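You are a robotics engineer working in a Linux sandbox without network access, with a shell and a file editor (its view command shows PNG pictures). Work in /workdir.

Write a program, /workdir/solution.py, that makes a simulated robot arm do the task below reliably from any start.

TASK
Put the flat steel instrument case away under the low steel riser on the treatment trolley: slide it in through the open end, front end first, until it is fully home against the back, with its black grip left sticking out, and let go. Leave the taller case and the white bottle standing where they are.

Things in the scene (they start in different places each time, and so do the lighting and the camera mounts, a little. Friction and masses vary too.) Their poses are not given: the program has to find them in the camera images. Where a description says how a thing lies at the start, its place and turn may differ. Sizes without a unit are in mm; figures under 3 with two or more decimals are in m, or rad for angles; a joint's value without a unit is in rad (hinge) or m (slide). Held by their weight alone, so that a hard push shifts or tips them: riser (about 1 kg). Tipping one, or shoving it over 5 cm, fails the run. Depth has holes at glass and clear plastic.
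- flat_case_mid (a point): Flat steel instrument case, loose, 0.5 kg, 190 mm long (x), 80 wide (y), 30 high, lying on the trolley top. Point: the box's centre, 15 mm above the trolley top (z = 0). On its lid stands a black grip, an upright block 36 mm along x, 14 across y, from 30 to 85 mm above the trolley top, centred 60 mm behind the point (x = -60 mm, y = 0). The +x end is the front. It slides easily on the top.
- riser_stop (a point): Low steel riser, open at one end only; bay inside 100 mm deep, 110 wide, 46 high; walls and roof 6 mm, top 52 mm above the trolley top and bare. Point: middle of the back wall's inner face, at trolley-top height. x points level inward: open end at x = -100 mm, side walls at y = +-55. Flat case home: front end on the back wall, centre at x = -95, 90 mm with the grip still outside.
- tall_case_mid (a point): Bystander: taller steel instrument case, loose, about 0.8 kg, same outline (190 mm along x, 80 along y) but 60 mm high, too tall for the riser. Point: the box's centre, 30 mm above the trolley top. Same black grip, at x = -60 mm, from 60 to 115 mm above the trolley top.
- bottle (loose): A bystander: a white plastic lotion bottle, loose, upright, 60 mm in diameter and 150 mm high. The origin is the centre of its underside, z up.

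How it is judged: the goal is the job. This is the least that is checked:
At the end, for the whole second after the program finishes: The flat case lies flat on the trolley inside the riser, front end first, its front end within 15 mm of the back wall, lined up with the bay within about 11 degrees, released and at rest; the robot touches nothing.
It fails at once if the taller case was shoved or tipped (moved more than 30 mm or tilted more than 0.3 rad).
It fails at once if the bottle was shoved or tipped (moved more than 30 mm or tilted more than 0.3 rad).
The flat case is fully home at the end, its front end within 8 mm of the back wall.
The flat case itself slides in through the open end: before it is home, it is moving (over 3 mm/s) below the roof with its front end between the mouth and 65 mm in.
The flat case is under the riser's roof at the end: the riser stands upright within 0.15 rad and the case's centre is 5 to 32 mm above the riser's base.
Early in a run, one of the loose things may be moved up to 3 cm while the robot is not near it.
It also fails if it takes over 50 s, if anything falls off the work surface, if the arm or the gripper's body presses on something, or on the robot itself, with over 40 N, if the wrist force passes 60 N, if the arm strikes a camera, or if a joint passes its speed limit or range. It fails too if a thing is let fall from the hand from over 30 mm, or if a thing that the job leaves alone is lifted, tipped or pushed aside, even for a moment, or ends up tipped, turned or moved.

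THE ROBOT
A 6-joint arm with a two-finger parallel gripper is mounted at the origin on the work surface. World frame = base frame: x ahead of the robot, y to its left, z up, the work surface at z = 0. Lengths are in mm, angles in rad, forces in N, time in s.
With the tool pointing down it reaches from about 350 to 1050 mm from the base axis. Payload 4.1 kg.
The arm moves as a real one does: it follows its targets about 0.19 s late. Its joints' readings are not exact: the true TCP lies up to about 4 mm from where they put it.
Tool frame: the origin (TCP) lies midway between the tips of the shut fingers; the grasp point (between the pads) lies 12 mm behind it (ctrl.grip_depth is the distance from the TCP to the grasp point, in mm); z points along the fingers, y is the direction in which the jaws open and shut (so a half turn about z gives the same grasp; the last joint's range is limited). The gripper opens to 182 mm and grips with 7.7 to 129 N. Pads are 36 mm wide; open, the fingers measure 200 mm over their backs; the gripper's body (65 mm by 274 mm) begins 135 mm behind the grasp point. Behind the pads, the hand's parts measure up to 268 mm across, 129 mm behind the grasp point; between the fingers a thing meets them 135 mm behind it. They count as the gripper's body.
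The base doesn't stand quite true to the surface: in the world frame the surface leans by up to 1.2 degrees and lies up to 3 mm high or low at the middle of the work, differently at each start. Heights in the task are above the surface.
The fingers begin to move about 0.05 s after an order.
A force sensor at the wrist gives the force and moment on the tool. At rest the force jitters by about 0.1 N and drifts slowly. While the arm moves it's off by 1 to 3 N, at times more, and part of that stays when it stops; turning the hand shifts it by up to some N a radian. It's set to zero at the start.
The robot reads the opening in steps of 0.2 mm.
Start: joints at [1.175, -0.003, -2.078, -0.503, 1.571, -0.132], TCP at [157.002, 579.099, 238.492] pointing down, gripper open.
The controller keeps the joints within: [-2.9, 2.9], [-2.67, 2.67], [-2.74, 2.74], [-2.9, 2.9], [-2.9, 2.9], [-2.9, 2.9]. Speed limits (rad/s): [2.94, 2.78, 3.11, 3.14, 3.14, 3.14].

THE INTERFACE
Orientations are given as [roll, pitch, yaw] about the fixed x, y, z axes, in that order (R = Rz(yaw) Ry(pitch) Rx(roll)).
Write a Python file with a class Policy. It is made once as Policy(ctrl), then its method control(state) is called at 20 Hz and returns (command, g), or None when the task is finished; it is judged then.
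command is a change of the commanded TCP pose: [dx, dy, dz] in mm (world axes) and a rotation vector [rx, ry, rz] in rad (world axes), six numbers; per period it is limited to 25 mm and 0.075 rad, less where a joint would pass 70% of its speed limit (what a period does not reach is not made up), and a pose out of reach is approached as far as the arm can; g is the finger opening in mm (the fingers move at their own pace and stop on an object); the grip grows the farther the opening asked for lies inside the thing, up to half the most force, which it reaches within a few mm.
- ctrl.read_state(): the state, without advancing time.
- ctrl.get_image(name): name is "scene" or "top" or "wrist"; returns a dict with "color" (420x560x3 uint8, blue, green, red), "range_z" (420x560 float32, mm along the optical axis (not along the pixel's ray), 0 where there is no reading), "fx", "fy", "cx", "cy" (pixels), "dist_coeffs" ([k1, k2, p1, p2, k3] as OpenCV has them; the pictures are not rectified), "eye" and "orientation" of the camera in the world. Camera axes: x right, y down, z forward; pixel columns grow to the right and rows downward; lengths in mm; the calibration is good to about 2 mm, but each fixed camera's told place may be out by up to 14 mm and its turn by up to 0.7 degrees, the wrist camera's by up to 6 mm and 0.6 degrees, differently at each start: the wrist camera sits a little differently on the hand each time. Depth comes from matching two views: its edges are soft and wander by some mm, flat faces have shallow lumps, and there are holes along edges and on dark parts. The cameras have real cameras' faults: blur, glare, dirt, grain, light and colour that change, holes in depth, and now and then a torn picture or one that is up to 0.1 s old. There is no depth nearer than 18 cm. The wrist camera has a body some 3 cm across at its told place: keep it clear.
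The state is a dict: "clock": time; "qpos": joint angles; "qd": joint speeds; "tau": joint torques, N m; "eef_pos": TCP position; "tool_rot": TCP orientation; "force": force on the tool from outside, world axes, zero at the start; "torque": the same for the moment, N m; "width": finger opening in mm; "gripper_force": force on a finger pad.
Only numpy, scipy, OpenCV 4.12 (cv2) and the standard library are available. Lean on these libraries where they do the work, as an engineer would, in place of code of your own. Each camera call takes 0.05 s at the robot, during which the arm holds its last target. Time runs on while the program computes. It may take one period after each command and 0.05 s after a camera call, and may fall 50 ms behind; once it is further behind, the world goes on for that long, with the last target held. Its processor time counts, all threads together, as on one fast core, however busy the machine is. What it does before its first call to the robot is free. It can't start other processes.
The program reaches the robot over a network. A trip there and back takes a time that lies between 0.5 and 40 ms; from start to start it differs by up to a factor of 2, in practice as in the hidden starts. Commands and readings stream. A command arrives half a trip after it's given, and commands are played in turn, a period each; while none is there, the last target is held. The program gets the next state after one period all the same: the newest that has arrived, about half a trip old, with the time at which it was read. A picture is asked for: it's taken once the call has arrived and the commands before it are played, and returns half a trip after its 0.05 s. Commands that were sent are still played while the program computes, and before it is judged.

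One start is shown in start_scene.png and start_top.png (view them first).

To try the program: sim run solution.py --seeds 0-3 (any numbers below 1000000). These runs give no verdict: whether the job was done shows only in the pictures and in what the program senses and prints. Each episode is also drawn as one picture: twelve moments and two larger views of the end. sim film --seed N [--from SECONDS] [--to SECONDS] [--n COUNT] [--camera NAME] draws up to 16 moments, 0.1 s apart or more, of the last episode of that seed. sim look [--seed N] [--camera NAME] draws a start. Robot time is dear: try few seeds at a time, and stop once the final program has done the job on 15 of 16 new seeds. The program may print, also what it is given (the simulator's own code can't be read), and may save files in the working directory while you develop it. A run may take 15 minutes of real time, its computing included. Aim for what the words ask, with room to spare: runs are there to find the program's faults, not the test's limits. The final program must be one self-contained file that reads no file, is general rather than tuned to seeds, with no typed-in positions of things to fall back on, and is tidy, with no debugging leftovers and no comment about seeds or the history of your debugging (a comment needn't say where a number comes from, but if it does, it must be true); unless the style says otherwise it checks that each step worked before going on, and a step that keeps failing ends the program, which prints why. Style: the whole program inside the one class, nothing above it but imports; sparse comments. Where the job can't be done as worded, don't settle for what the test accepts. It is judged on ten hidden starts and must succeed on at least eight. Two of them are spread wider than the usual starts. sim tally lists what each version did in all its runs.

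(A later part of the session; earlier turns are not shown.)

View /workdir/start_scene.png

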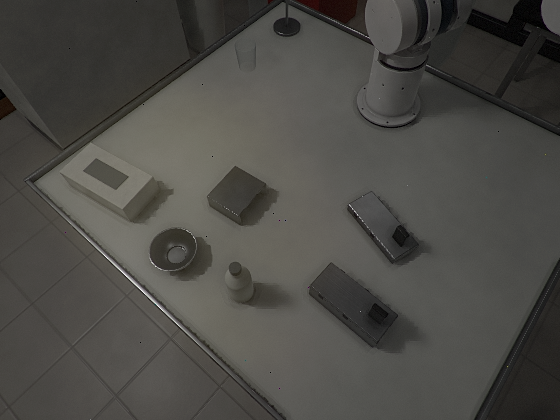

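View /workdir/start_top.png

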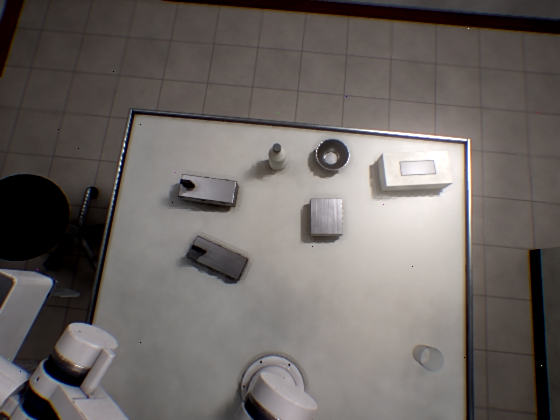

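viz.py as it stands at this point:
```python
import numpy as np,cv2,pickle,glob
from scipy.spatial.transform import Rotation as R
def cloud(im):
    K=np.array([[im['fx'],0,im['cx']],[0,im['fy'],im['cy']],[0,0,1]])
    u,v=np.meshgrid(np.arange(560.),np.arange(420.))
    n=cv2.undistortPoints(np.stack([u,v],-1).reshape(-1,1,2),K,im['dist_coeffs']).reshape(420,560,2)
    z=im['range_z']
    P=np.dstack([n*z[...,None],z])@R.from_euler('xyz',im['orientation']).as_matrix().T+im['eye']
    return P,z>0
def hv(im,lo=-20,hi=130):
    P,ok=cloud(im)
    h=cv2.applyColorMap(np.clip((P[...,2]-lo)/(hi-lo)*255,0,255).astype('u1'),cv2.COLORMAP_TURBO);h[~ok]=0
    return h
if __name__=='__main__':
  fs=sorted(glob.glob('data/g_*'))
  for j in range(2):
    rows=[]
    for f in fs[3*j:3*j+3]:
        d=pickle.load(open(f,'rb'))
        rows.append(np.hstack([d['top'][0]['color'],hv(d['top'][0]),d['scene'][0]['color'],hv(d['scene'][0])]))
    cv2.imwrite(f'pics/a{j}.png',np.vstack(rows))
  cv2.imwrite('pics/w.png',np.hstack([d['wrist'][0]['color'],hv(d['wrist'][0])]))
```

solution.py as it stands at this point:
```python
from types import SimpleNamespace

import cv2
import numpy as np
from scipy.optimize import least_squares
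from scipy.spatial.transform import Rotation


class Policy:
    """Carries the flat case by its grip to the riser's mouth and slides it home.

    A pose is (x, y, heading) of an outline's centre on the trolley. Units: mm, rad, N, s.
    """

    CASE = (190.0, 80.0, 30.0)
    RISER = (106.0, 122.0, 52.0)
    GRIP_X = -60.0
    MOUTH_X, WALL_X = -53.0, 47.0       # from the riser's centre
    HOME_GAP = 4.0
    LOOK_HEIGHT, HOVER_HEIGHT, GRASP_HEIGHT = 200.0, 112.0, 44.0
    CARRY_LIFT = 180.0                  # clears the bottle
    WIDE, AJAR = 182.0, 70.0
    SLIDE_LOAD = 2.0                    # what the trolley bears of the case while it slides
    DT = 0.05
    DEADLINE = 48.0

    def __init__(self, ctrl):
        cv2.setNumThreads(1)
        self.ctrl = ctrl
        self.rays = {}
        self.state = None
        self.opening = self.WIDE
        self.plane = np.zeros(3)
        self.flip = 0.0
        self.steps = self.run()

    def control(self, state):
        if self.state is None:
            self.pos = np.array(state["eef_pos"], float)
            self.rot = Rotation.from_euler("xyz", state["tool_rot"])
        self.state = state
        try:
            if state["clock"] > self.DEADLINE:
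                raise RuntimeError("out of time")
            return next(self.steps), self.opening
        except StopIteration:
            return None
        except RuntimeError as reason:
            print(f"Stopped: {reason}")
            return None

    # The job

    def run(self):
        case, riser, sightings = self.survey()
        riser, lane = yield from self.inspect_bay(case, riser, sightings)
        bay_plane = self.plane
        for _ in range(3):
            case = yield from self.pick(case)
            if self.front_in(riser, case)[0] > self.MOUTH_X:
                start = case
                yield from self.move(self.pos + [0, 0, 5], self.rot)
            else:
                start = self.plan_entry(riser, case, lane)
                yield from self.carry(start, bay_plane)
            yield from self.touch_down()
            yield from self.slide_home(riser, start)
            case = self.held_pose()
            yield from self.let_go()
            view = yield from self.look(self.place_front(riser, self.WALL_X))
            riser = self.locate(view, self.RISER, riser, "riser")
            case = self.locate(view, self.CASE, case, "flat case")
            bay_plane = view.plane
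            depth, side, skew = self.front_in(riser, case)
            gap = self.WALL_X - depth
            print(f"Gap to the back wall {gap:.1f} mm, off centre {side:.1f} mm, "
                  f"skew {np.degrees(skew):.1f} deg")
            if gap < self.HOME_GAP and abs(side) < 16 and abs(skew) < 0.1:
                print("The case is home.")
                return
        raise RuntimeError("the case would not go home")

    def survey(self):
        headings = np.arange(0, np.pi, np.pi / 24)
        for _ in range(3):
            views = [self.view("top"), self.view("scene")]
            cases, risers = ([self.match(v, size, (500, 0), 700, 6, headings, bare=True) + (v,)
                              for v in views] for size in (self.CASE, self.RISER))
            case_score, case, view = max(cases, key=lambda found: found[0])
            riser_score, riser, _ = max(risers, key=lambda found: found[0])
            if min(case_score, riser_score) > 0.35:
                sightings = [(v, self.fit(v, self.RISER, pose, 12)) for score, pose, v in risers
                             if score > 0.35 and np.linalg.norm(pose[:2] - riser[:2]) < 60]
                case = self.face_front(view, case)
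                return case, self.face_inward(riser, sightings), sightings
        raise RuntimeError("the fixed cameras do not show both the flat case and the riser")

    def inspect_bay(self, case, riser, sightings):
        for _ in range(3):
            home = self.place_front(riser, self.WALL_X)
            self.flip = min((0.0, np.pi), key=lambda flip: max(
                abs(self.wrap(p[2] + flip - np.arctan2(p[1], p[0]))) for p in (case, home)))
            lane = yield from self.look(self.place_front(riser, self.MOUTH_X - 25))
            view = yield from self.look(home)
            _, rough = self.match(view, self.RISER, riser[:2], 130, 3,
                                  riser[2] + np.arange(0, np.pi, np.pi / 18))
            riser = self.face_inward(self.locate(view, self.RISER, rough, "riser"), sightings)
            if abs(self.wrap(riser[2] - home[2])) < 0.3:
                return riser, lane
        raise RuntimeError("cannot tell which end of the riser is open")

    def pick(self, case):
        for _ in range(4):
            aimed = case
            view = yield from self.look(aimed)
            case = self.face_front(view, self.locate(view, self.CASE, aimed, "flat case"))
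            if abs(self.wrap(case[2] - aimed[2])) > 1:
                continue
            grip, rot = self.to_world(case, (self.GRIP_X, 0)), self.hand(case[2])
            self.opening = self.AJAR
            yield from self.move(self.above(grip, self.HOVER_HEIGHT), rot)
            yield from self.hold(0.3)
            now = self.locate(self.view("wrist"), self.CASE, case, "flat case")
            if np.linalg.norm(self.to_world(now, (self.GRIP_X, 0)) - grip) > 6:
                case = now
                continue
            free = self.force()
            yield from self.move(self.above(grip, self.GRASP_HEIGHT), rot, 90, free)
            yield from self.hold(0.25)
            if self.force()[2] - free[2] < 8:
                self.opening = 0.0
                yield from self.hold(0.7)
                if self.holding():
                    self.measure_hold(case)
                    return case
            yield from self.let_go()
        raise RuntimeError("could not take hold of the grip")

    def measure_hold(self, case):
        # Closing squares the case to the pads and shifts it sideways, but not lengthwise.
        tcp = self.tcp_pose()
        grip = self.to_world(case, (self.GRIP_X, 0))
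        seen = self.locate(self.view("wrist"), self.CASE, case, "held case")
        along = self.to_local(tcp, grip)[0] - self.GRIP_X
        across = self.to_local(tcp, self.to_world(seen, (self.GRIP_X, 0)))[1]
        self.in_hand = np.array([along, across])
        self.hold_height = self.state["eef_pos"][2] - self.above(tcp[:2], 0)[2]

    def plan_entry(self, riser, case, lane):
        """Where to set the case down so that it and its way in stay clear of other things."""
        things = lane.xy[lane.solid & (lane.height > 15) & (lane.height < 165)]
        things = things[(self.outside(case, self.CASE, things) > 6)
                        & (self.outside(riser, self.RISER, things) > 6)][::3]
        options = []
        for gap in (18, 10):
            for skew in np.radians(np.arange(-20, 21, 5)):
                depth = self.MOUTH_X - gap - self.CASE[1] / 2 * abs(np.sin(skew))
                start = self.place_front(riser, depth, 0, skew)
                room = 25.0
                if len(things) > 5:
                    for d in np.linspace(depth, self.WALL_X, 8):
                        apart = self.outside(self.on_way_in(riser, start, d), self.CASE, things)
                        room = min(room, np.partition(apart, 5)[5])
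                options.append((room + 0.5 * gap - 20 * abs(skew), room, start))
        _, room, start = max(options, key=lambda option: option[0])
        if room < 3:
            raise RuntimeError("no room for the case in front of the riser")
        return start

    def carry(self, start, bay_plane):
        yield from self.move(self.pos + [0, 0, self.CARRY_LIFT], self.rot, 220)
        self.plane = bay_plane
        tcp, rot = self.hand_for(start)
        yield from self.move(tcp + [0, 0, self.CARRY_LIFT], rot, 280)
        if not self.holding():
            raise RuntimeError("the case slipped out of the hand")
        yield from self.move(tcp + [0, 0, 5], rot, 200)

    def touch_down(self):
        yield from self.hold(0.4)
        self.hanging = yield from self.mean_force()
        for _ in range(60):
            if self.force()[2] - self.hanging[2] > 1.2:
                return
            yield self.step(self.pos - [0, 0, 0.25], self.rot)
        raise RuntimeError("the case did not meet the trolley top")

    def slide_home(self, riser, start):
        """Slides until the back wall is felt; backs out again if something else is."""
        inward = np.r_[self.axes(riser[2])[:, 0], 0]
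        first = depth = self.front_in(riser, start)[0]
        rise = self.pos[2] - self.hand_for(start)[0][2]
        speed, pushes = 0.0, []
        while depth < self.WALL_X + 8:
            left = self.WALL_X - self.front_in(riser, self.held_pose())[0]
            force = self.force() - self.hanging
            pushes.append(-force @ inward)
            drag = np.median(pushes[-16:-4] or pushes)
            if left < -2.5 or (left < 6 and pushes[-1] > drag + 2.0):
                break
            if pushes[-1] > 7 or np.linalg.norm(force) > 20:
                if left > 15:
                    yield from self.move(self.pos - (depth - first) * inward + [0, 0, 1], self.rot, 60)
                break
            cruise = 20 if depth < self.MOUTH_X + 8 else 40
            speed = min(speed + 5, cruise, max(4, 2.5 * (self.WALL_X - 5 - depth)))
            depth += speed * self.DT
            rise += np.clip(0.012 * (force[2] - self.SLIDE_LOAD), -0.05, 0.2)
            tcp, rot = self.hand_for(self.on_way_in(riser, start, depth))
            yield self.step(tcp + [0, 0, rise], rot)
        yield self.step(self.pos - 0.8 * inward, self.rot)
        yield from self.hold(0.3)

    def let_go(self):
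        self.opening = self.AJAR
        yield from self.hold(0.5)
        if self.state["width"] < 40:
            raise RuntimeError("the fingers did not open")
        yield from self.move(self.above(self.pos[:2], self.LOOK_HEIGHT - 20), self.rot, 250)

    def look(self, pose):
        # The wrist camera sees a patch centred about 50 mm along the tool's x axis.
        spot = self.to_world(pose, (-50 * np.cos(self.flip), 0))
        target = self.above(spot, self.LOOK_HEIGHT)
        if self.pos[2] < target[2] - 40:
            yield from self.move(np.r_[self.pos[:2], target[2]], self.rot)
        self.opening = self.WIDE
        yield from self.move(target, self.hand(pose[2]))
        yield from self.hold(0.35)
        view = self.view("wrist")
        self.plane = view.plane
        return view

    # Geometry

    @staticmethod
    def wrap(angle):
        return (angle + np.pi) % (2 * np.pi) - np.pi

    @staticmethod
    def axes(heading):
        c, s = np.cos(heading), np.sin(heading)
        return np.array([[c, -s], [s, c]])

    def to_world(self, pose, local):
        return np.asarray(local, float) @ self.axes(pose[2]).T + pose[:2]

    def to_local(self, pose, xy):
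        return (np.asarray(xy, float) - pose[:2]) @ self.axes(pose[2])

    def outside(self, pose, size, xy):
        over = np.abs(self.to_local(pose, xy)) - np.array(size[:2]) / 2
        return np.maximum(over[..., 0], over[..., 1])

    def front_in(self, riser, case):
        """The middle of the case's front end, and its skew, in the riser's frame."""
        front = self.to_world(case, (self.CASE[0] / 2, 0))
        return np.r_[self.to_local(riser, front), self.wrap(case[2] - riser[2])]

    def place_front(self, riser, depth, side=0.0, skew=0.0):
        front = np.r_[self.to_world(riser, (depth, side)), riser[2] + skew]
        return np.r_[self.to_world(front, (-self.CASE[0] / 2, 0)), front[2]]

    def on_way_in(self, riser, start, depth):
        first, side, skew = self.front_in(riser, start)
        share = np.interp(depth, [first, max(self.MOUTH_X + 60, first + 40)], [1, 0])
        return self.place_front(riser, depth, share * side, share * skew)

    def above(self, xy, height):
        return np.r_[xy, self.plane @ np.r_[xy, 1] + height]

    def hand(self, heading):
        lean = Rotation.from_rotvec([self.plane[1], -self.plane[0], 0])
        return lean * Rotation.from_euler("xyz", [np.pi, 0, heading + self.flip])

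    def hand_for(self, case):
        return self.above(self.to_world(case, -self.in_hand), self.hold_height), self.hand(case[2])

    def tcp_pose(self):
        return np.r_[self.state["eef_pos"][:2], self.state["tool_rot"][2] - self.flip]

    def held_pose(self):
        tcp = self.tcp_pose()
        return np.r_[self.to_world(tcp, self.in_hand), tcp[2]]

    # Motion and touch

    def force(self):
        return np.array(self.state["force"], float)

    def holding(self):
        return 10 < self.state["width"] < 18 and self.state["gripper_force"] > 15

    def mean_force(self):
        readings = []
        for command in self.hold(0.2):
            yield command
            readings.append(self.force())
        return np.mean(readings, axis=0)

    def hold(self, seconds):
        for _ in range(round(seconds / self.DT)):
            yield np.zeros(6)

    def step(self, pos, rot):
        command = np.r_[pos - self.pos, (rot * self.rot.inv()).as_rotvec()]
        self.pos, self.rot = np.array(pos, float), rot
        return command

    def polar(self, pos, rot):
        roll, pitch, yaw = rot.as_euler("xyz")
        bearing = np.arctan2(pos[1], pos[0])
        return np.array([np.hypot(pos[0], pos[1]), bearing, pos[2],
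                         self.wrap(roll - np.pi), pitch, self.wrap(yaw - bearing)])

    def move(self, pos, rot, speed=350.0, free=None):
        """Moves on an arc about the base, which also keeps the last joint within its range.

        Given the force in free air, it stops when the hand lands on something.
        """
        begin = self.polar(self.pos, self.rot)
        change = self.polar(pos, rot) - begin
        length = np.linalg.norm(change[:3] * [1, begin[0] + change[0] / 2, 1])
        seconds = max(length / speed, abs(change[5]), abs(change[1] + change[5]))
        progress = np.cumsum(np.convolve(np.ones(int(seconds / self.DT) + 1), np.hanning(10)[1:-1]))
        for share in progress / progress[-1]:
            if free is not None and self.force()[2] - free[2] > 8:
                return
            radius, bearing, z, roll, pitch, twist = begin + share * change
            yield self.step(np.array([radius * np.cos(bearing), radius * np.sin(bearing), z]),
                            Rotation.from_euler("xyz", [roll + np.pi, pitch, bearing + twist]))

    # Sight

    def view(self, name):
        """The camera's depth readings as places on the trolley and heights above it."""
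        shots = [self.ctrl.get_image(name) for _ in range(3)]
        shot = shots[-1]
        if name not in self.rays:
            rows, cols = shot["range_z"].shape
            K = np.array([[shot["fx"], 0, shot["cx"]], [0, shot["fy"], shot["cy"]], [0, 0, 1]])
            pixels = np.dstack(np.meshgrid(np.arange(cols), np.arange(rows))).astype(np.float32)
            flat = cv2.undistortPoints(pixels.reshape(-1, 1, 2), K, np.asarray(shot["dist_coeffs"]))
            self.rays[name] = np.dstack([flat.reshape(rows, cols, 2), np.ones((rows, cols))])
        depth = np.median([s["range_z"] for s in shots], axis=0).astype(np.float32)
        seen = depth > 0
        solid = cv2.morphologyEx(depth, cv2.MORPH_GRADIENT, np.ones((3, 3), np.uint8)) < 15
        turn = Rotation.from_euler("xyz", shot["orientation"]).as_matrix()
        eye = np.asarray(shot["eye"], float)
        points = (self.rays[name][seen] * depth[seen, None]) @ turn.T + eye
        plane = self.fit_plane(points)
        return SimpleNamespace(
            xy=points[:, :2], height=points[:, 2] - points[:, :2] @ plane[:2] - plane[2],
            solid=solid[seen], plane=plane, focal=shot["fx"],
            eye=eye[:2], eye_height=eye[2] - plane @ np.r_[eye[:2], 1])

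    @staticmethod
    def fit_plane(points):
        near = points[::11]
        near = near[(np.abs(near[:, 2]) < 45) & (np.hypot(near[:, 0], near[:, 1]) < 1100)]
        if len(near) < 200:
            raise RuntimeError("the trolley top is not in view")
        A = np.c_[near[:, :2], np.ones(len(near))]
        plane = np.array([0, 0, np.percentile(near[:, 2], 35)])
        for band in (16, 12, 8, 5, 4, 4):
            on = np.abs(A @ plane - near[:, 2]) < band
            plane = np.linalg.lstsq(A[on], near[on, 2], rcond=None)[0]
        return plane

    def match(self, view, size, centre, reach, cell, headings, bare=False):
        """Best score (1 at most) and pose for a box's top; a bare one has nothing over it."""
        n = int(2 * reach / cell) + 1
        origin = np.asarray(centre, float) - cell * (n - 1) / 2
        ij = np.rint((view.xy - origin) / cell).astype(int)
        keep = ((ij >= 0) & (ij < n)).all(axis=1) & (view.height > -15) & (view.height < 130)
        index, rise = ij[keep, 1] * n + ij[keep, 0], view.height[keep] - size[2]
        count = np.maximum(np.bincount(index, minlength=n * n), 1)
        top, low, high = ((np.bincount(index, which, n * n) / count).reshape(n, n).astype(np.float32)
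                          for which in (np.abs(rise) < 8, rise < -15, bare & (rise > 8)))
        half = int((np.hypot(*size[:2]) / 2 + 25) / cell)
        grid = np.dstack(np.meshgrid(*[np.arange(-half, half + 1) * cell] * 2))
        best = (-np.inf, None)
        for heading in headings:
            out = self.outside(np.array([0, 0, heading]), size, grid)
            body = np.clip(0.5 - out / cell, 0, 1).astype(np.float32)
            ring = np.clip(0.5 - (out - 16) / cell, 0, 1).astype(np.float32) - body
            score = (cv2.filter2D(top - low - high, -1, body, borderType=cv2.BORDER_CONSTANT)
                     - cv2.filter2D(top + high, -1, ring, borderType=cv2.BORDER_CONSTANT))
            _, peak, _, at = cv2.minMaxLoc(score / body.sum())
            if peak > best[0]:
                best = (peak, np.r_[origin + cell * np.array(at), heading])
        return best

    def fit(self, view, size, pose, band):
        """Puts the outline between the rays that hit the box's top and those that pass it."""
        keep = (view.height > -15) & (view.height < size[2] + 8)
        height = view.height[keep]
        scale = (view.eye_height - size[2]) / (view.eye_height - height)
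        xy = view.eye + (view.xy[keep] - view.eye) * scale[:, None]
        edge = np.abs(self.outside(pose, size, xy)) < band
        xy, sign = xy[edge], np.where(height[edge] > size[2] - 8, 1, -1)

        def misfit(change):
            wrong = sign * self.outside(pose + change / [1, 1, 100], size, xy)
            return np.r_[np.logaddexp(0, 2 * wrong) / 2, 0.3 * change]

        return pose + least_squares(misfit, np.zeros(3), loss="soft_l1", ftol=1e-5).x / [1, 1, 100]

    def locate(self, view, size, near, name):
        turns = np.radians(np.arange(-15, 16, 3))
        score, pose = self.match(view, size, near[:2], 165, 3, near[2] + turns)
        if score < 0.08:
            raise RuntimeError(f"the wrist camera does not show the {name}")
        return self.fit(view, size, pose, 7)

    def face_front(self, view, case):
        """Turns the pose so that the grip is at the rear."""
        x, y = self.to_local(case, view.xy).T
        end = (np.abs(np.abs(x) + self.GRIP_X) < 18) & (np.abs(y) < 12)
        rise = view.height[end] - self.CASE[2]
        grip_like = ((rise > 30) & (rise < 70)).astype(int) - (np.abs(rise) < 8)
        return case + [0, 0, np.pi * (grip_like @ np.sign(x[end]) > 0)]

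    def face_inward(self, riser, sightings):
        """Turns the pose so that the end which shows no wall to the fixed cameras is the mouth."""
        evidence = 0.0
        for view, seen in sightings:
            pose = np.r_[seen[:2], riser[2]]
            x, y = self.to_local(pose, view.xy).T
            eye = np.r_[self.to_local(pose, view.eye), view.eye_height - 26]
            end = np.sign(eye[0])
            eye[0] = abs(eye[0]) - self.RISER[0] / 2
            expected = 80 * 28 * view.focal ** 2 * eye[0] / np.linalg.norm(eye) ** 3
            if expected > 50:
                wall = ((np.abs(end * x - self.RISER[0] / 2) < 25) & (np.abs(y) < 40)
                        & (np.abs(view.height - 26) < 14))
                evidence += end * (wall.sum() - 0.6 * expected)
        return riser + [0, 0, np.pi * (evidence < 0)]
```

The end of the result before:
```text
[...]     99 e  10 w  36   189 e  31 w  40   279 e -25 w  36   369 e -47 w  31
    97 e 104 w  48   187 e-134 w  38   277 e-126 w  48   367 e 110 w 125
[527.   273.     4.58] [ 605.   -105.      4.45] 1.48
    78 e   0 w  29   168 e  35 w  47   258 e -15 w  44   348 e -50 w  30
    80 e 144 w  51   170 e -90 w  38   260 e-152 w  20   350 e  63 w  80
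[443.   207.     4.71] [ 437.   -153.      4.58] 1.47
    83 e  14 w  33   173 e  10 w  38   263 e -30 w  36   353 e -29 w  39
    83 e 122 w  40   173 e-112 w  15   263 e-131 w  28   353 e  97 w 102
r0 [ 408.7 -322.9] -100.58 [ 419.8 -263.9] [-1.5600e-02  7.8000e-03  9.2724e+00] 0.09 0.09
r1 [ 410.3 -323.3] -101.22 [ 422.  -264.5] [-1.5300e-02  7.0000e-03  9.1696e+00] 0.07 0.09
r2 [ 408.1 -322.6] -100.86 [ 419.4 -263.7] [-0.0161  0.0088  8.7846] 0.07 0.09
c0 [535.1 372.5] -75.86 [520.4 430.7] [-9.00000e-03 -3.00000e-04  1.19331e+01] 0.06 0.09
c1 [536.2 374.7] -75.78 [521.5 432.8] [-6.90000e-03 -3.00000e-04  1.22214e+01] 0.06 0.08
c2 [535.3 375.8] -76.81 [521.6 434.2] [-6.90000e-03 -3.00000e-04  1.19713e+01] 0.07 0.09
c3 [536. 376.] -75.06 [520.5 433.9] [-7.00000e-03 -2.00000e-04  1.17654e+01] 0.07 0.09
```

```bash
cd /workdir; sed -i 's/(wall.sum() - 0.6 \* expected)/(wall.sum() - 0.5 * expected - 20)/' solution.py
cat > hook.py <<'E'


_Base=Policy
class Policy(_Base):
    def __init__(s,ctrl):
        s.log=[];s.shots=[];s.ev=[];s.phase=''
        class W:
            def get_image(w,n):
                im=ctrl.get_image(n);s.shots.append((n,s.state['clock'],im));return im
        super().__init__(W())
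    def control(s,st):
        r=super().control(st)
        s.log.append((s.phase,st,s.pos.copy()))
        if r is None:
            import pickle
            pickle.dump(dict(log=s.log,shots=s.shots,ev=s.ev),open('data/run_%d_%d.pkl'%tuple(s.key),'wb'))
        return r
    def survey(s):
        r=super().survey();s.key=r[1][:2];print('survey',r[0].round(2),r[1].round(2));return r
    def locate(s,v,size,near,name):
        r=super().locate(v,size,near,name)
        k=s.outside(r,size,v.xy)<0
        print(' %.1f'%s.state['clock'],name,r[:2].round(1),np.degrees(r[2]).round(1),'n',k.sum());s.ev.append((len(s.shots),size,r,v.plane));return r
    def plan_entry(s,riser,case,lane):
        r=super().plan_entry(riser,case,lane);print(' entry',s.front_in(riser,r).round(2),'flip',round(s.flip,1),'inhand',s.in_hand.round(1),round(s.hold_height,1));return r
    def slide_home(s,riser,start):
        s.phase='slide';s.ev.append(('slide',riser,s.in_hand,s.hanging,s.flip))
        print(' down at',round(s.state['eef_pos'][2]-s.hand_for(start)[0][2],1))
        yield from super().slide_home(riser,start)
        print(' %.1f slid'%s.state['clock'],s.front_in(riser,s.held_pose()).round(2),(s.force()-s.hanging).round(1), 'qmax',np.abs([l[1]['qpos'] for l in s.log]).max(0).round(2));s.phase=''
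E
cat > plot.py <<'E'
import sys,os
from viz import *
from solution import Policy
p=Policy(None)
fs=sorted(glob.glob('data/run_*'),key=os.path.getmtime)[-int(sys.argv[1]):]
rows=[]
for f in fs:
    D=pickle.load(open(f,'rb'));I=np.full((420,900,3),255,'u1')
    sl=[e for e in D['ev'] if e[0]=='slide']
    if sl:
        _,ris,p.in_hand,hang,p.flip=sl[0];T=[]
        for ph,st,pos in D['log']:
            if ph=='slide':
                p.state=st;F=st['force']-hang;l=F[:2]@p.axes(ris[2])
                T.append((-l[0],l[1],F[2],(47-p.front_in(ris,p.held_pose())[0])))
        T=np.array(T)
        for k in range(-4,11):cv2.line(I,(0,300-28*k),(900,300-28*k),(0,0,0) if k==0 else (220,220,220))
        for j,c in enumerate([(0,0,255),(0,160,0),(255,0,0),(0,0,0)]):
            cv2.polylines(I,[np.c_[np.arange(len(T))*5,300-28*T[:,j]].astype('i4')],False,c)
    cv2.putText(I,f,(5,20),0,.6,(0,0,0))
    n,t,im=D['shots'][-1];c=im['color'].copy()
    for e in D['ev'][-2:]:
        if e[0]=='slide':continue
        _,sz,po,pl=e;xy=p.to_world(po,np.array([[1,1],[1,-1],[-1,-1],[-1,1]])*np.array(sz[:2])/2)
        X=(np.c_[xy,xy@pl[:2]+pl[2]+sz[2]]-im['eye'])@R.from_euler('xyz',im['orientation']).as_matrix()
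        u=cv2.projectPoints(X,np.zeros(3),np.zeros(3),np.array([[im['fx'],0,im['cx']],[0,im['fy'],im['cy']],[0,0,1]]),im['dist_coeffs'])[0]
        for q in u[:,0]:cv2.circle(c,tuple(np.rint(q).astype(int)),1,(0,0,255),-1)
    rows.append(np.hstack([I,c,hv(im,-10,90)]))
cv2.imwrite('pics/p.png',np.vstack(rows))
E
cat solution.py hook.py > dev.py; sim run dev.py --seeds 109,107,137; python3 plot.py 3
```

View /workdir/pics/p.png

```text
seed 109: stopped at 40.78 s: the program stopped with an error, or used up its computing time (40.78 s, 0.96 s of it while the program computed)
  peaks (forces smoothed over 0.04 s; joint_speed as a share of its limit): {'wrist_N': 28.14, 'joint_speed': 0.32}
  printed:
    Traceback (most recent call last):
      File "/workdir/dev.py", line 454, in control
        pickle.dump(dict(log=s.log,shots=s.shots,ev=s.ev),open('data/run_%d_%d.pkl'%tuple(s.key),'wb'))
        ~~~~~~~~~~~^^^^^^^^^^^^^^^^^^^^^^^^^^^^^^^^^^^^^^^^^^^^^^^^^^^^^^^^^^^^^^^^^^^^^^^^^^^^^^^^^^^^
    OSError: [Errno 27] File too large
    survey [533.   117.     4.32] [ 419.   -177.      4.58]
     5.4 riser [ 454.1 -147.7] 265.5 n 11779
     7.2 flat case [543.9 134.4] 248.2 n 12798
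     8.6 flat case [542.4 136.3] 246.7 n 11822
     10.9 held case [549.7 133.5] 247.8 n 7867
     entry [-71.  -0.   0.] flip 3.1 inhand [60.6  5.6] 45.3
     down at 0.1
     17.8 slid [-6.629e+01  7.400e-01 -1.000e-02] [-0.  -2.2 13.4] qmax [1.17 0.37 2.57 1.18 1.57 2.01]
     20.6 riser [ 454.  -147.1] 265.6 n 11472
     20.6 flat case [469.   12.6] -95.7 n 10084
    Gap to the back wall 112.4 mm, off centre 0.5 mm, skew -1.3 deg
     22.0 flat case [468.7  13. ] -95.2 n 12341
     23.3 flat case [467.7  13.8] -96.4 n 11809
     25.6 held case [475.3  12.9] -95.1 n 8012
     entry [-81.35  -0.     0.26] flip 3.1 inhand [60.5  5.8] 45.3
     down at -0.2
     32.7 slid [-83.27  -3.71   0.22] [-1.1 -0.6  7.1] qmax [1.17 0.42 2.66 1.21 1.57 2.01]
     35.5 riser [ 454.  -146.5] 265.6 n 10973
     35.5 flat case [444.4  28.3] -81.9 n 9234
    Gap to the back wall 127.8 mm, off centre -2.3 mm, skew 12.5 deg
     36.9 flat case [443.5  29.7] -81.6 n 12408
     38.2 flat case [441.8  30. ] -83.0 n 11853
     40.5 held case [449.9  31.4] -81.5 n 7985
    Stopped: no room for the case in front of the riser
seed 107: stopped at 48.05 s: the program stopped with an error, or used up its computing time (48.05 s, 0.97 s of it while the program computed)
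  peaks (forces smoothed over 0.04 s; joint_speed as a share of its limit): {'wrist_N': 29.0, 'joint_speed': 0.3}
  printed:
    Traceback (most recent call last):
      File "/workdir/dev.py", line 454, in control
        pickle.dump(dict(log=s.log,shots=s.shots,ev=s.ev),open('data/run_%d_%d.pkl'%tuple(s.key),'wb'))
        ~~~~~~~~~~~^^^^^^^^^^^^^^^^^^^^^^^^^^^^^^^^^^^^^^^^^^^^^^^^^^^^^^^^^^^^^^^^^^^^^^^^^^^^^^^^^^^^
    OSError: [Errno 27] File too large
    survey [545.   351.     5.24] [ 479.   -129.      4.84]
     5.9 riser [ 479.  -117.2] 275.5 n 12621
     8.2 flat case [543.2 329.9] 301.5 n 12961
     9.3 flat case [543.3 328.7] 301.3 n 22278
     11.7 held case [542.6 331.1] 301.9 n 30023
     entry [-81.35   0.    -0.26] flip 0.0 inhand [60.6 -1.3] 45.4
     down at 0.9
     18.8 slid [-77.89   1.94  -0.25] [ 0.7 -0.5  9.8] qmax [1.17 0.43 2.47 1.15 1.57 1.83]
     21.4 riser [ 478.5 -118.1] 275.0 n 12962
     21.4 flat case [487.9  51.3] -98.3 n 9997
    Gap to the back wall 122.5 mm, off centre 2.2 mm, skew -13.3 deg
     22.9 flat case [489.7  53.6] -98.4 n 12503
     24.1 flat case [488.2  54.2] -98.3 n 21899
     26.4 held case [489.8  55.5] -98.2 n 29761
     entry [-81.35  -0.    -0.26] flip 0.0 inhand [60.6 -1.1] 45.3
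     down at 1.6
     32.4 slid [-81.24   2.13  -0.24] [ 0.6 -0.9 10.6] qmax [1.17 0.43 2.47 1.15 1.57 1.83]
     35.0 riser [ 478.  -117.8] 275.4 n 13032
     35.0 flat case [488.1  54.4] -98.6 n 9792
    Gap to the back wall 125.3 mm, off centre 3.2 mm, skew -14.0 deg
     36.5 flat case [490.  57.] -98.4 n 12529
     37.7 flat case [488.6  57.3] -98.6 n 21869
     40.0 held case [489.9  58.4] -98.3 n 29897
     entry [-81.35  -0.    -0.26] flip 0.0 inhand [60.6 -1.1] 45.3
     down at 1.5
     46.0 slid [-79.35   2.2   -0.25] [ 1.3 -1.2  9.3] qmax [1.17 0.43 2.48 1.15 1.57 1.83]
    Stopped: out of time
seed 137: stopped at 48.02 s: the program stopped with an error, or used up its computing time (48.02 s, 1.33 s of it while the program computed)
  peaks (forces smoothed over 0.04 s; joint_speed as a share of its limit): {'wrist_N': 22.25, 'joint_speed': 0.24}
  printed:
    Traceback (most recent call last):
      File "/workdir/dev.py", line 454, in control
        pickle.dump(dict(log=s.log,shots=s.shots,ev=s.ev),open('data/run_%d_%d.pkl'%tuple(s.key),'wb'))
        ~~~~~~~~~~~^^^^^^^^^^^^^^^^^^^^^^^^^^^^^^^^^^^^^^^^^^^^^^^^^^^^^^^^^^^^^^^^^^^^^^^^^^^^^^^^^^^^
    OSError: [Errno 27] File too large
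    survey [449.   207.     4.71] [ 611.   -129.      4.84]
     5.8 riser [ 620.6 -127.3] 273.1 n 11500
     7.8 flat case [435.2 202.3] 268.1 n 12447
     9.1 flat case [434.2 203.5] 267.4 n 10071
     11.4 held case [437.3 203.1] 267.4 n 7036
     entry [-71.  -0.   0.] flip 3.1 inhand [60.6  1.9] 45.4
     down at 0.3
     18.8 slid [-6.346e+01  1.000e-01 -1.000e-02] [ 0.5 -4.5 21.3] qmax [1.17 0.4  2.48 1.17 1.57 2.04]
     21.6 riser [ 621.2 -127. ] 272.4 n 11484
     21.6 flat case [612.5  30.4] -87.7 n 10548
    Gap to the back wall 109.7 mm, off centre -2.2 mm, skew -0.1 deg
     22.9 flat case [612.9  31. ] -87.8 n 12527
     24.2 flat case [611.   31.7] -88.7 n 10087
     26.5 held case [614.6  31.8] -88.7 n 7046
     entry [-71.  -0.   0.] flip 3.1 inhand [60.6  1.8] 45.4
     down at 0.1
     33.3 slid [-70.67   0.79  -0.  ] [ 0.6 -4.6 20.2] qmax [1.17 0.4  2.48 1.17 1.57 2.04]
     36.1 riser [ 621.2 -127.1] 272.3 n 11543
     36.1 flat case [614.6  37.7] -88.0 n 10112
    Gap to the back wall 116.9 mm, off centre -0.5 mm, skew -0.2 deg
     37.4 flat case [614.7  38.5] -88.0 n 12515
     38.7 flat case [612.4  39.3] -89.1 n 10037
     41.0 held case [616.4  39.3] -88.8 n 7020
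     entry [-71.   0.   0.] flip 3.1 inhand [60.4  1.7] 45.4
     down at -0.2
     47.9 slid [-67.7    1.03  -0.  ] [ 0.9 -5.4 22.1] qmax [1.17 0.4  2.48 1.17 1.57 2.04]
    Stopped: out of time
seed 107 drawn, picture: /workdir/pics/film_10_107.png
seed 109 drawn, picture: /workdir/pics/film_10_109.png
seed 137 drawn, picture: /workdir/pics/film_10_137.png
3 run
Traceback (most recent call last):
  File "/workdir/plot.py", line 8, in <module>
    D=pickle.load(open(f,'rb'));I=np.full((420,900,3),255,'u1')
_pickle.UnpicklingError: pickle data was truncated
```

```text
The path /workdir/pics/p.png does not exist. Please provide a valid path.
```

```bash
cd /workdir; rm data/run_*; python3 - <<'E'
s=open('hook.py').read()
s=s.replace("shots=s.shots,","shots=s.shots[:1]+s.shots[3:4]+s.shots[6::3][:6]+s.shots[-1:],")
open('hook.py','w').write(s)
E
cat solution.py hook.py > dev.py; cat >> dev.py <<'E'
    def slide_home(s,riser,start):
        inward = np.r_[s.axes(riser[2])[:, 0], 0]
        depth = s.front_in(riser, start)[0]
        def pr():
            z=s.above(s.pos[:2],s.hold_height)[2];e=s.state['eef_pos'];f=s.force()-s.hanging
            print('%.1f lag %.1f zc %.2f z %.2f push %.1f fz %.1f'%(depth,(s.pos-e)@inward,s.pos[2]-z,e[2]-s.above(e[:2],s.hold_height)[2],-f@inward,f[2]))
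        pr()
        rise=s.state['eef_pos'][2]-s.hand_for(start)[0][2]+2.5
        speed=0
        while depth<s.WALL_X+5:
            f=s.force()-s.hanging
            speed=min(speed+5,25,max(4,2.5*(s.WALL_X-5-depth)));depth+=speed*.05
            rise+=np.clip(.02*(f[2]-3.5),-.1,.2) if depth<30 else np.clip(.02*(f[2]-1.5),-.1,.2)
            tcp,rot=s.hand_for(s.on_way_in(riser,start,depth))
            yield s.step(tcp+[0,0,rise],rot);pr()
        yield from s.let_go()
        view = yield from s.look(s.place_front(riser, s.WALL_X))
        riser = s.locate(view, s.RISER, riser, "riser")
        case = s.locate(view, s.CASE, s.place_front(riser, s.WALL_X), "flat case")
        raise RuntimeError(str(s.front_in(riser,case)))
E
sim run dev.py --seeds 109;  python3 plot.py 1
```

View /workdir/pics/p.png

```text
seed 109: ran (28.47 s, 0.97 s of it while the program computed)
  peaks (forces smoothed over 0.04 s; joint_speed as a share of its limit): {'wrist_N': 26.72, 'joint_speed': 0.31}
  printed:
    survey [533.   117.     4.32] [ 419.   -177.      4.58]
     5.4 riser [ 454.3 -147.8] 265.8 n 11802
     7.3 flat case [544.  134.4] 248.3 n 12781
     8.6 flat case [542.4 136.3] 246.8 n 11915
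     11.0 held case [550.5 133.2] 248.4 n 8049
     entry [-71.  -0.   0.] flip 3.1 inhand [60.6  5.8] 45.3
    -71.0 lag 0.8 zc -1.75 z 0.11 push 0.2 fz 1.6
    -70.8 lag 1.1 zc 2.56 z -0.05 push 0.2 fz 7.4
    -70.2 lag 1.6 zc 2.64 z -0.02 push 0.2 fz 10.4
    -69.5 lag 2.3 zc 2.78 z -0.04 push 0.1 fz 8.3
    -68.5 lag 3.4 zc 2.87 z 0.27 push 0.2 fz 1.8
    -67.2 lag 4.3 zc 2.84 z 0.48 push 0.5 fz 0.0
    -66.0 lag 4.9 zc 2.77 z 0.95 push 0.7 fz -0.2
    -64.8 lag 5.3 zc 2.70 z 1.75 push 0.2 fz 0.2
    -63.5 lag 5.6 zc 2.63 z 2.54 push 0.1 fz -0.2
    -62.2 lag 5.7 zc 2.56 z 3.20 push 0.4 fz -0.5
    -61.0 lag 5.8 zc 2.48 z 3.64 push -0.3 fz -0.1
    -59.8 lag 5.8 zc 2.40 z 3.57 push 0.2 fz 0.0
    -58.5 lag 5.8 zc 2.33 z 3.36 push 0.1 fz -0.6
    -57.2 lag 5.8 zc 2.25 z 3.15 push -0.3 fz -0.6
    -56.0 lag 5.8 zc 2.17 z 2.98 push -0.1 fz -0.6
    -54.8 lag 5.8 zc 2.09 z 2.88 push -0.4 fz -0.1
    -53.5 lag 5.8 zc 2.02 z 2.74 push 0.2 fz -0.5
    -52.2 lag 5.8 zc 1.94 z 2.64 push 0.2 fz 0.2
    -51.0 lag 5.8 zc 1.87 z 2.47 push -0.2 fz -0.3
    -49.8 lag 5.8 zc 1.80 z 2.34 push -0.1 fz -0.7
    -48.5 lag 5.8 zc 1.71 z 2.17 push -0.4 fz -0.1
    -47.2 lag 5.8 zc 1.64 z 2.01 push 0.3 fz 0.2
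    -46.0 lag 5.7 zc 1.58 z 1.82 push 0.5 fz 0.1
    -44.8 lag 5.7 zc 1.51 z 1.64 push 0.7 fz -0.1
    -43.5 lag 5.7 zc 1.44 z 1.48 push 0.8 fz -0.3
    -42.2 lag 5.7 zc 1.36 z 1.31 push 0.5 fz -0.5
    -41.0 lag 5.7 zc 1.28 z 1.32 push -0.4 fz -0.1
    -39.8 lag 5.7 zc 1.21 z 1.51 push -0.3 fz -0.5
    -38.5 lag 5.7 zc 1.13 z 1.64 push -0.2 fz -0.4
    -37.2 lag 5.7 zc 1.05 z 1.67 push -0.4 fz -0.2
    -36.0 lag 5.7 zc 0.98 z 1.70 push 0.0 fz -0.3
    -34.8 lag 5.7 zc 0.90 z 1.68 push 0.1 fz -0.1
    -33.5 lag 5.7 zc 0.83 z 1.67 push -0.2 fz -0.2
    -32.2 lag 5.7 zc 0.75 z 1.63 push -0.3 fz -0.1
    -31.0 lag 5.7 zc 0.68 z 1.60 push 0.6 fz -0.0
    -29.8 lag 5.7 zc 0.61 z 1.55 push 0.1 fz -0.3
    -28.5 lag 5.7 zc 0.54 z 1.49 push -0.2 fz 0.2
    -27.2 lag 5.7 zc 0.47 z 1.44 push 0.1 fz -0.2
    -26.0 lag 5.7 zc 0.39 z 1.36 push 0.2 fz -0.4
    -24.8 lag 5.7 zc 0.32 z 1.30 push -0.1 fz -0.6
    -23.5 lag 5.6 zc 0.23 z 1.24 push 0.0 fz -0.6
    -22.2 lag 5.7 zc 0.15 z 1.19 push -0.2 fz -0.3
    -21.0 lag 5.6 zc 0.08 z 1.12 push -0.0 fz -0.1
    -19.8 lag 5.6 zc 0.00 z 1.03 push -0.3 fz -0.1
    -18.5 lag 5.6 zc -0.07 z 0.97 push -0.1 fz -0.6
    -17.2 lag 5.6 zc -0.15 z 0.89 push -0.2 fz -0.6
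    -16.0 lag 5.6 zc -0.23 z 0.82 push -0.5 fz -0.4
    -14.8 lag 5.6 zc -0.31 z 0.73 push 0.4 fz -0.3
    -13.5 lag 5.6 zc -0.39 z 0.67 push 0.3 fz -0.2
    -12.2 lag 5.6 zc -0.46 z 0.59 push 0.5 fz -0.2
    -11.0 lag 5.6 zc -0.54 z 0.50 push 0.4 fz -0.0
    -9.8 lag 5.6 zc -0.61 z 0.45 push 0.1 fz -0.2
    -8.5 lag 5.5 zc -0.68 z 0.35 push -0.0 fz -0.6
    -7.2 lag 5.5 zc -0.76 z 0.28 push -0.1 fz -0.1
    -6.0 lag 5.5 zc -0.84 z 0.21 push -0.1 fz -0.5
    -4.8 lag 5.5 zc -0.92 z 0.14 push -0.3 fz -0.1
    -3.5 lag 5.5 zc -0.99 z 0.06 push -0.1 fz -0.6
    -2.2 lag 5.5 zc -1.07 z -0.00 push 0.0 fz 0.3
    -1.0 lag 5.5 zc -1.13 z -0.05 push 0.6 fz 1.0
    0.2 lag 5.5 zc -1.18 z -0.09 push 0.3 fz 1.1
    1.5 lag 5.5 zc -1.23 z -0.11 push 0.7 fz 1.8
    2.8 lag 5.4 zc -1.27 z -0.12 push 1.4 fz 2.4
    4.0 lag 5.4 zc -1.29 z -0.12 push 1.1 fz 3.0
    5.2 lag 5.4 zc -1.30 z -0.15 push 0.9 fz 4.4
    6.5 lag 5.5 zc -1.28 z -0.15 push 1.4 fz 4.8
    7.8 lag 5.4 zc -1.25 z -0.15 push 1.4 fz 5.5
    9.0 lag 5.4 zc -1.21 z -0.16 push 1.3 fz 5.7
    10.2 lag 5.4 zc -1.17 z -0.14 push 1.2 fz 6.2
    11.5 lag 5.4 zc -1.12 z -0.15 push 1.8 fz 6.6
    12.8 lag 5.4 zc -1.05 z -0.15 push 1.9 fz 6.0
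    14.0 lag 5.4 zc -1.00 z -0.16 push 1.6 fz 5.9
    15.2 lag 5.4 zc -0.95 z -0.16 push 1.6 fz 5.2
    16.5 lag 5.3 zc -0.92 z -0.18 push 1.8 fz 3.9
    17.8 lag 5.3 zc -0.91 z -0.13 push 1.0 fz 2.8
    19.0 lag 5.3 zc -0.93 z -0.14 push 0.4 fz 2.4
    20.2 lag 5.3 zc -0.95 z -0.13 push 0.0 fz 1.1
    21.5 lag 5.3 zc -1.00 z -0.13 push 0.1 fz 0.9
    22.8 lag 5.2 zc -1.05 z -0.12 push 0.4 fz 0.3
    24.0 lag 5.2 zc -1.11 z -0.13 push 0.0 fz 0.2
    25.2 lag 5.2 zc -1.18 z -0.14 push 0.1 fz 0.7
    26.5 lag 5.2 zc -1.23 z -0.14 push 0.5 fz 2.1
    27.8 lag 5.2 zc -1.26 z -0.19 push 1.0 fz 2.9
    29.0 lag 5.2 zc -1.27 z -0.17 push 1.2 fz 5.1
    30.2 lag 5.3 zc -1.20 z -0.18 push 1.2 fz 5.8
    31.5 lag 5.2 zc -1.11 z -0.18 push 1.9 fz 6.7
    32.8 lag 5.2 zc -1.01 z -0.18 push 1.7 fz 7.1
    33.9 lag 5.1 zc -0.90 z -0.20 push 1.7 fz 6.1
    34.9 lag 4.9 zc -0.81 z -0.20 push 1.6 fz 4.3
    35.8 lag 4.5 zc -0.75 z -0.21 push 1.1 fz 2.0
    36.6 lag 4.1 zc -0.74 z -0.17 push 0.7 fz 0.9
    37.3 lag 3.6 zc -0.75 z -0.09 push 0.3 fz -0.4
    37.8 lag 3.2 zc -0.79 z -0.04 push -0.5 fz -0.2
    38.4 lag 2.8 zc -0.82 z 0.09 push -0.1 fz 0.1
    38.8 lag 2.4 zc -0.85 z 0.13 push 0.1 fz 0.4
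    39.2 lag 2.1 zc -0.87 z 0.20 push -0.1 fz 0.2
    39.6 lag 1.8 zc -0.90 z 0.17 push -0.4 fz 0.2
    39.9 lag 1.6 zc -0.92 z 0.19 push -0.3 fz 0.3
    40.1 lag 1.4 zc -0.95 z 0.15 push -0.0 fz -0.1
    40.4 lag 1.2 zc -0.98 z 0.14 push -0.0 fz -0.5
    40.6 lag 1.1 zc -1.02 z 0.14 push 0.2 fz -0.6
    40.8 lag 1.3 zc -1.06 z 0.16 push 0.4 fz -0.6
    41.0 lag 1.4 zc -1.11 z 0.11 push 0.3 fz -0.6
    41.2 lag 1.4 zc -1.15 z 0.13 push 0.2 fz -0.6
    41.4 lag 1.4 zc -1.19 z 0.12 push 0.3 fz -0.6
    41.6 lag 1.4 zc -1.23 z 0.09 push 0.1 fz -0.5
    41.8 lag 1.4 zc -1.27 z 0.11 push 0.4 fz -0.5
    42.0 lag 1.3 zc -1.31 z 0.11 push 0.1 fz -0.4
    42.2 lag 1.3 zc -1.35 z 0.11 push 0.3 fz -0.6
    42.4 lag 1.3 zc -1.39 z 0.12 push 0.3 fz -0.5
    42.6 lag 1.3 zc -1.43 z 0.11 push 0.2 fz -0.5
    42.8 lag 1.3 zc -1.47 z 0.10 push 0.2 fz -0.5
    43.0 lag 1.3 zc -1.51 z 0.11 push 0.1 fz -0.6
    43.2 lag 1.3 zc -1.55 z 0.09 push -0.1 fz -0.6
    43.4 lag 1.3 zc -1.60 z 0.09 push -0.1 fz -0.4
    43.6 lag 1.3 zc -1.64 z 0.08 push -0.2 fz -0.4
    43.8 lag 1.3 zc -1.67 z 0.07 push -0.2 fz -0.5
    44.0 lag 1.3 zc -1.71 z 0.07 push -0.2 fz -0.6
    44.2 lag 1.3 zc -1.76 z 0.04 push -0.2 fz -0.6
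    44.4 lag 1.3 zc -1.80 z 0.05 push -0.2 fz -0.3
    44.6 lag 1.3 zc -1.83 z -0.14 push -0.0 fz 0.4
    44.8 lag 1.4 zc -1.86 z -0.26 push 3.7 fz 22.5
    45.0 lag 1.5 zc -1.66 z -0.25 push 4.0 fz 31.5
    45.2 lag 1.7 zc -1.46 z -0.25 push 4.1 fz 25.4
    45.4 lag 1.8 zc -1.26 z -0.24 push 4.5 fz 21.7
    45.6 lag 1.9 zc -1.06 z -0.26 push 4.8 fz 21.6
    45.8 lag 1.9 zc -0.86 z -0.25 push 4.8 fz 21.4
    46.0 lag 2.0 zc -0.66 z -0.23 push 4.9 fz 21.7
    46.2 lag 2.0 zc -0.46 z -0.24 push 4.8 fz 22.1
    46.4 lag 2.0 zc -0.26 z -0.24 push 4.9 fz 22.2
    46.6 lag 2.0 zc -0.06 z -0.28 push 5.0 fz 22.5
    46.8 lag 2.0 zc 0.14 z -0.26 push 5.0 fz 22.8
    47.0 lag 2.0 zc 0.34 z -0.26 push 5.1 fz 22.6
    47.2 lag 2.0 zc 0.54 z -0.26 push 5.1 fz 23.0
    47.4 lag 2.0 zc 0.74 z -0.23 push 4.3 fz 19.4
    47.6 lag 2.0 zc 0.94 z -0.22 push 2.0 fz 11.1
    47.8 lag 1.9 zc 1.14 z -0.25 push 2.2 fz 10.4
    48.0 lag 1.9 zc 1.31 z -0.22 push 1.4 fz 8.4
    48.2 lag 1.9 zc 1.45 z -0.23 push 1.1 fz 6.8
    48.4 lag 2.0 zc 1.56 z -0.23 push 1.4 fz 5.9
    48.6 lag 2.1 zc 1.65 z -0.17 push 1.9 fz 3.4
    48.8 lag 2.1 zc 1.69 z 0.04 push 1.8 fz 2.1
    49.0 lag 2.1 zc 1.70 z 0.33 push 1.9 fz 0.3
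    49.2 lag 2.1 zc 1.67 z 0.59 push 1.9 fz -0.4
    49.4 lag 2.1 zc 1.64 z 0.89 push 2.1 fz -0.9
    49.6 lag 2.1 zc 1.59 z 1.16 push 2.1 fz -0.8
    49.8 lag 2.0 zc 1.54 z 1.38 push 2.0 fz -0.4
    50.0 lag 2.0 zc 1.50 z 1.50 push 2.0 fz -0.1
    50.2 lag 2.0 zc 1.47 z 1.57 push 2.0 fz -0.2
    50.4 lag 2.0 zc 1.44 z 1.57 push 2.0 fz -0.3
    50.6 lag 2.0 zc 1.40 z 1.56 push 2.3 fz -0.3
    50.8 lag 2.0 zc 1.37 z 1.54 push 2.4 fz -0.7
    51.0 lag 2.0 zc 1.32 z 1.55 push 2.3 fz -0.7
    51.2 lag 2.0 zc 1.28 z 1.55 push 2.2 fz -0.6
    51.4 lag 2.0 zc 1.24 z 1.54 push 2.1 fz -0.5
    51.6 lag 2.0 zc 1.20 z 1.54 push 2.0 fz -0.8
    51.8 lag 2.0 zc 1.15 z 1.52 push 2.0 fz -0.5
    52.0 lag 2.0 zc 1.11 z 1.55 push 2.0 fz -0.6
    52.2 lag 2.0 zc 1.07 z 1.54 push 2.3 fz -0.6
     26.8 riser [ 453.8 -150.8] 265.5 n 11320
     26.8 flat case [ 458.1 -104.8] 266.7 n 13329
    Stopped: [4.87873457e+01 2.69028099e+00 2.12507652e-02]
seed 109 drawn, picture: /workdir/pics/film_11_109.png
1 run
```

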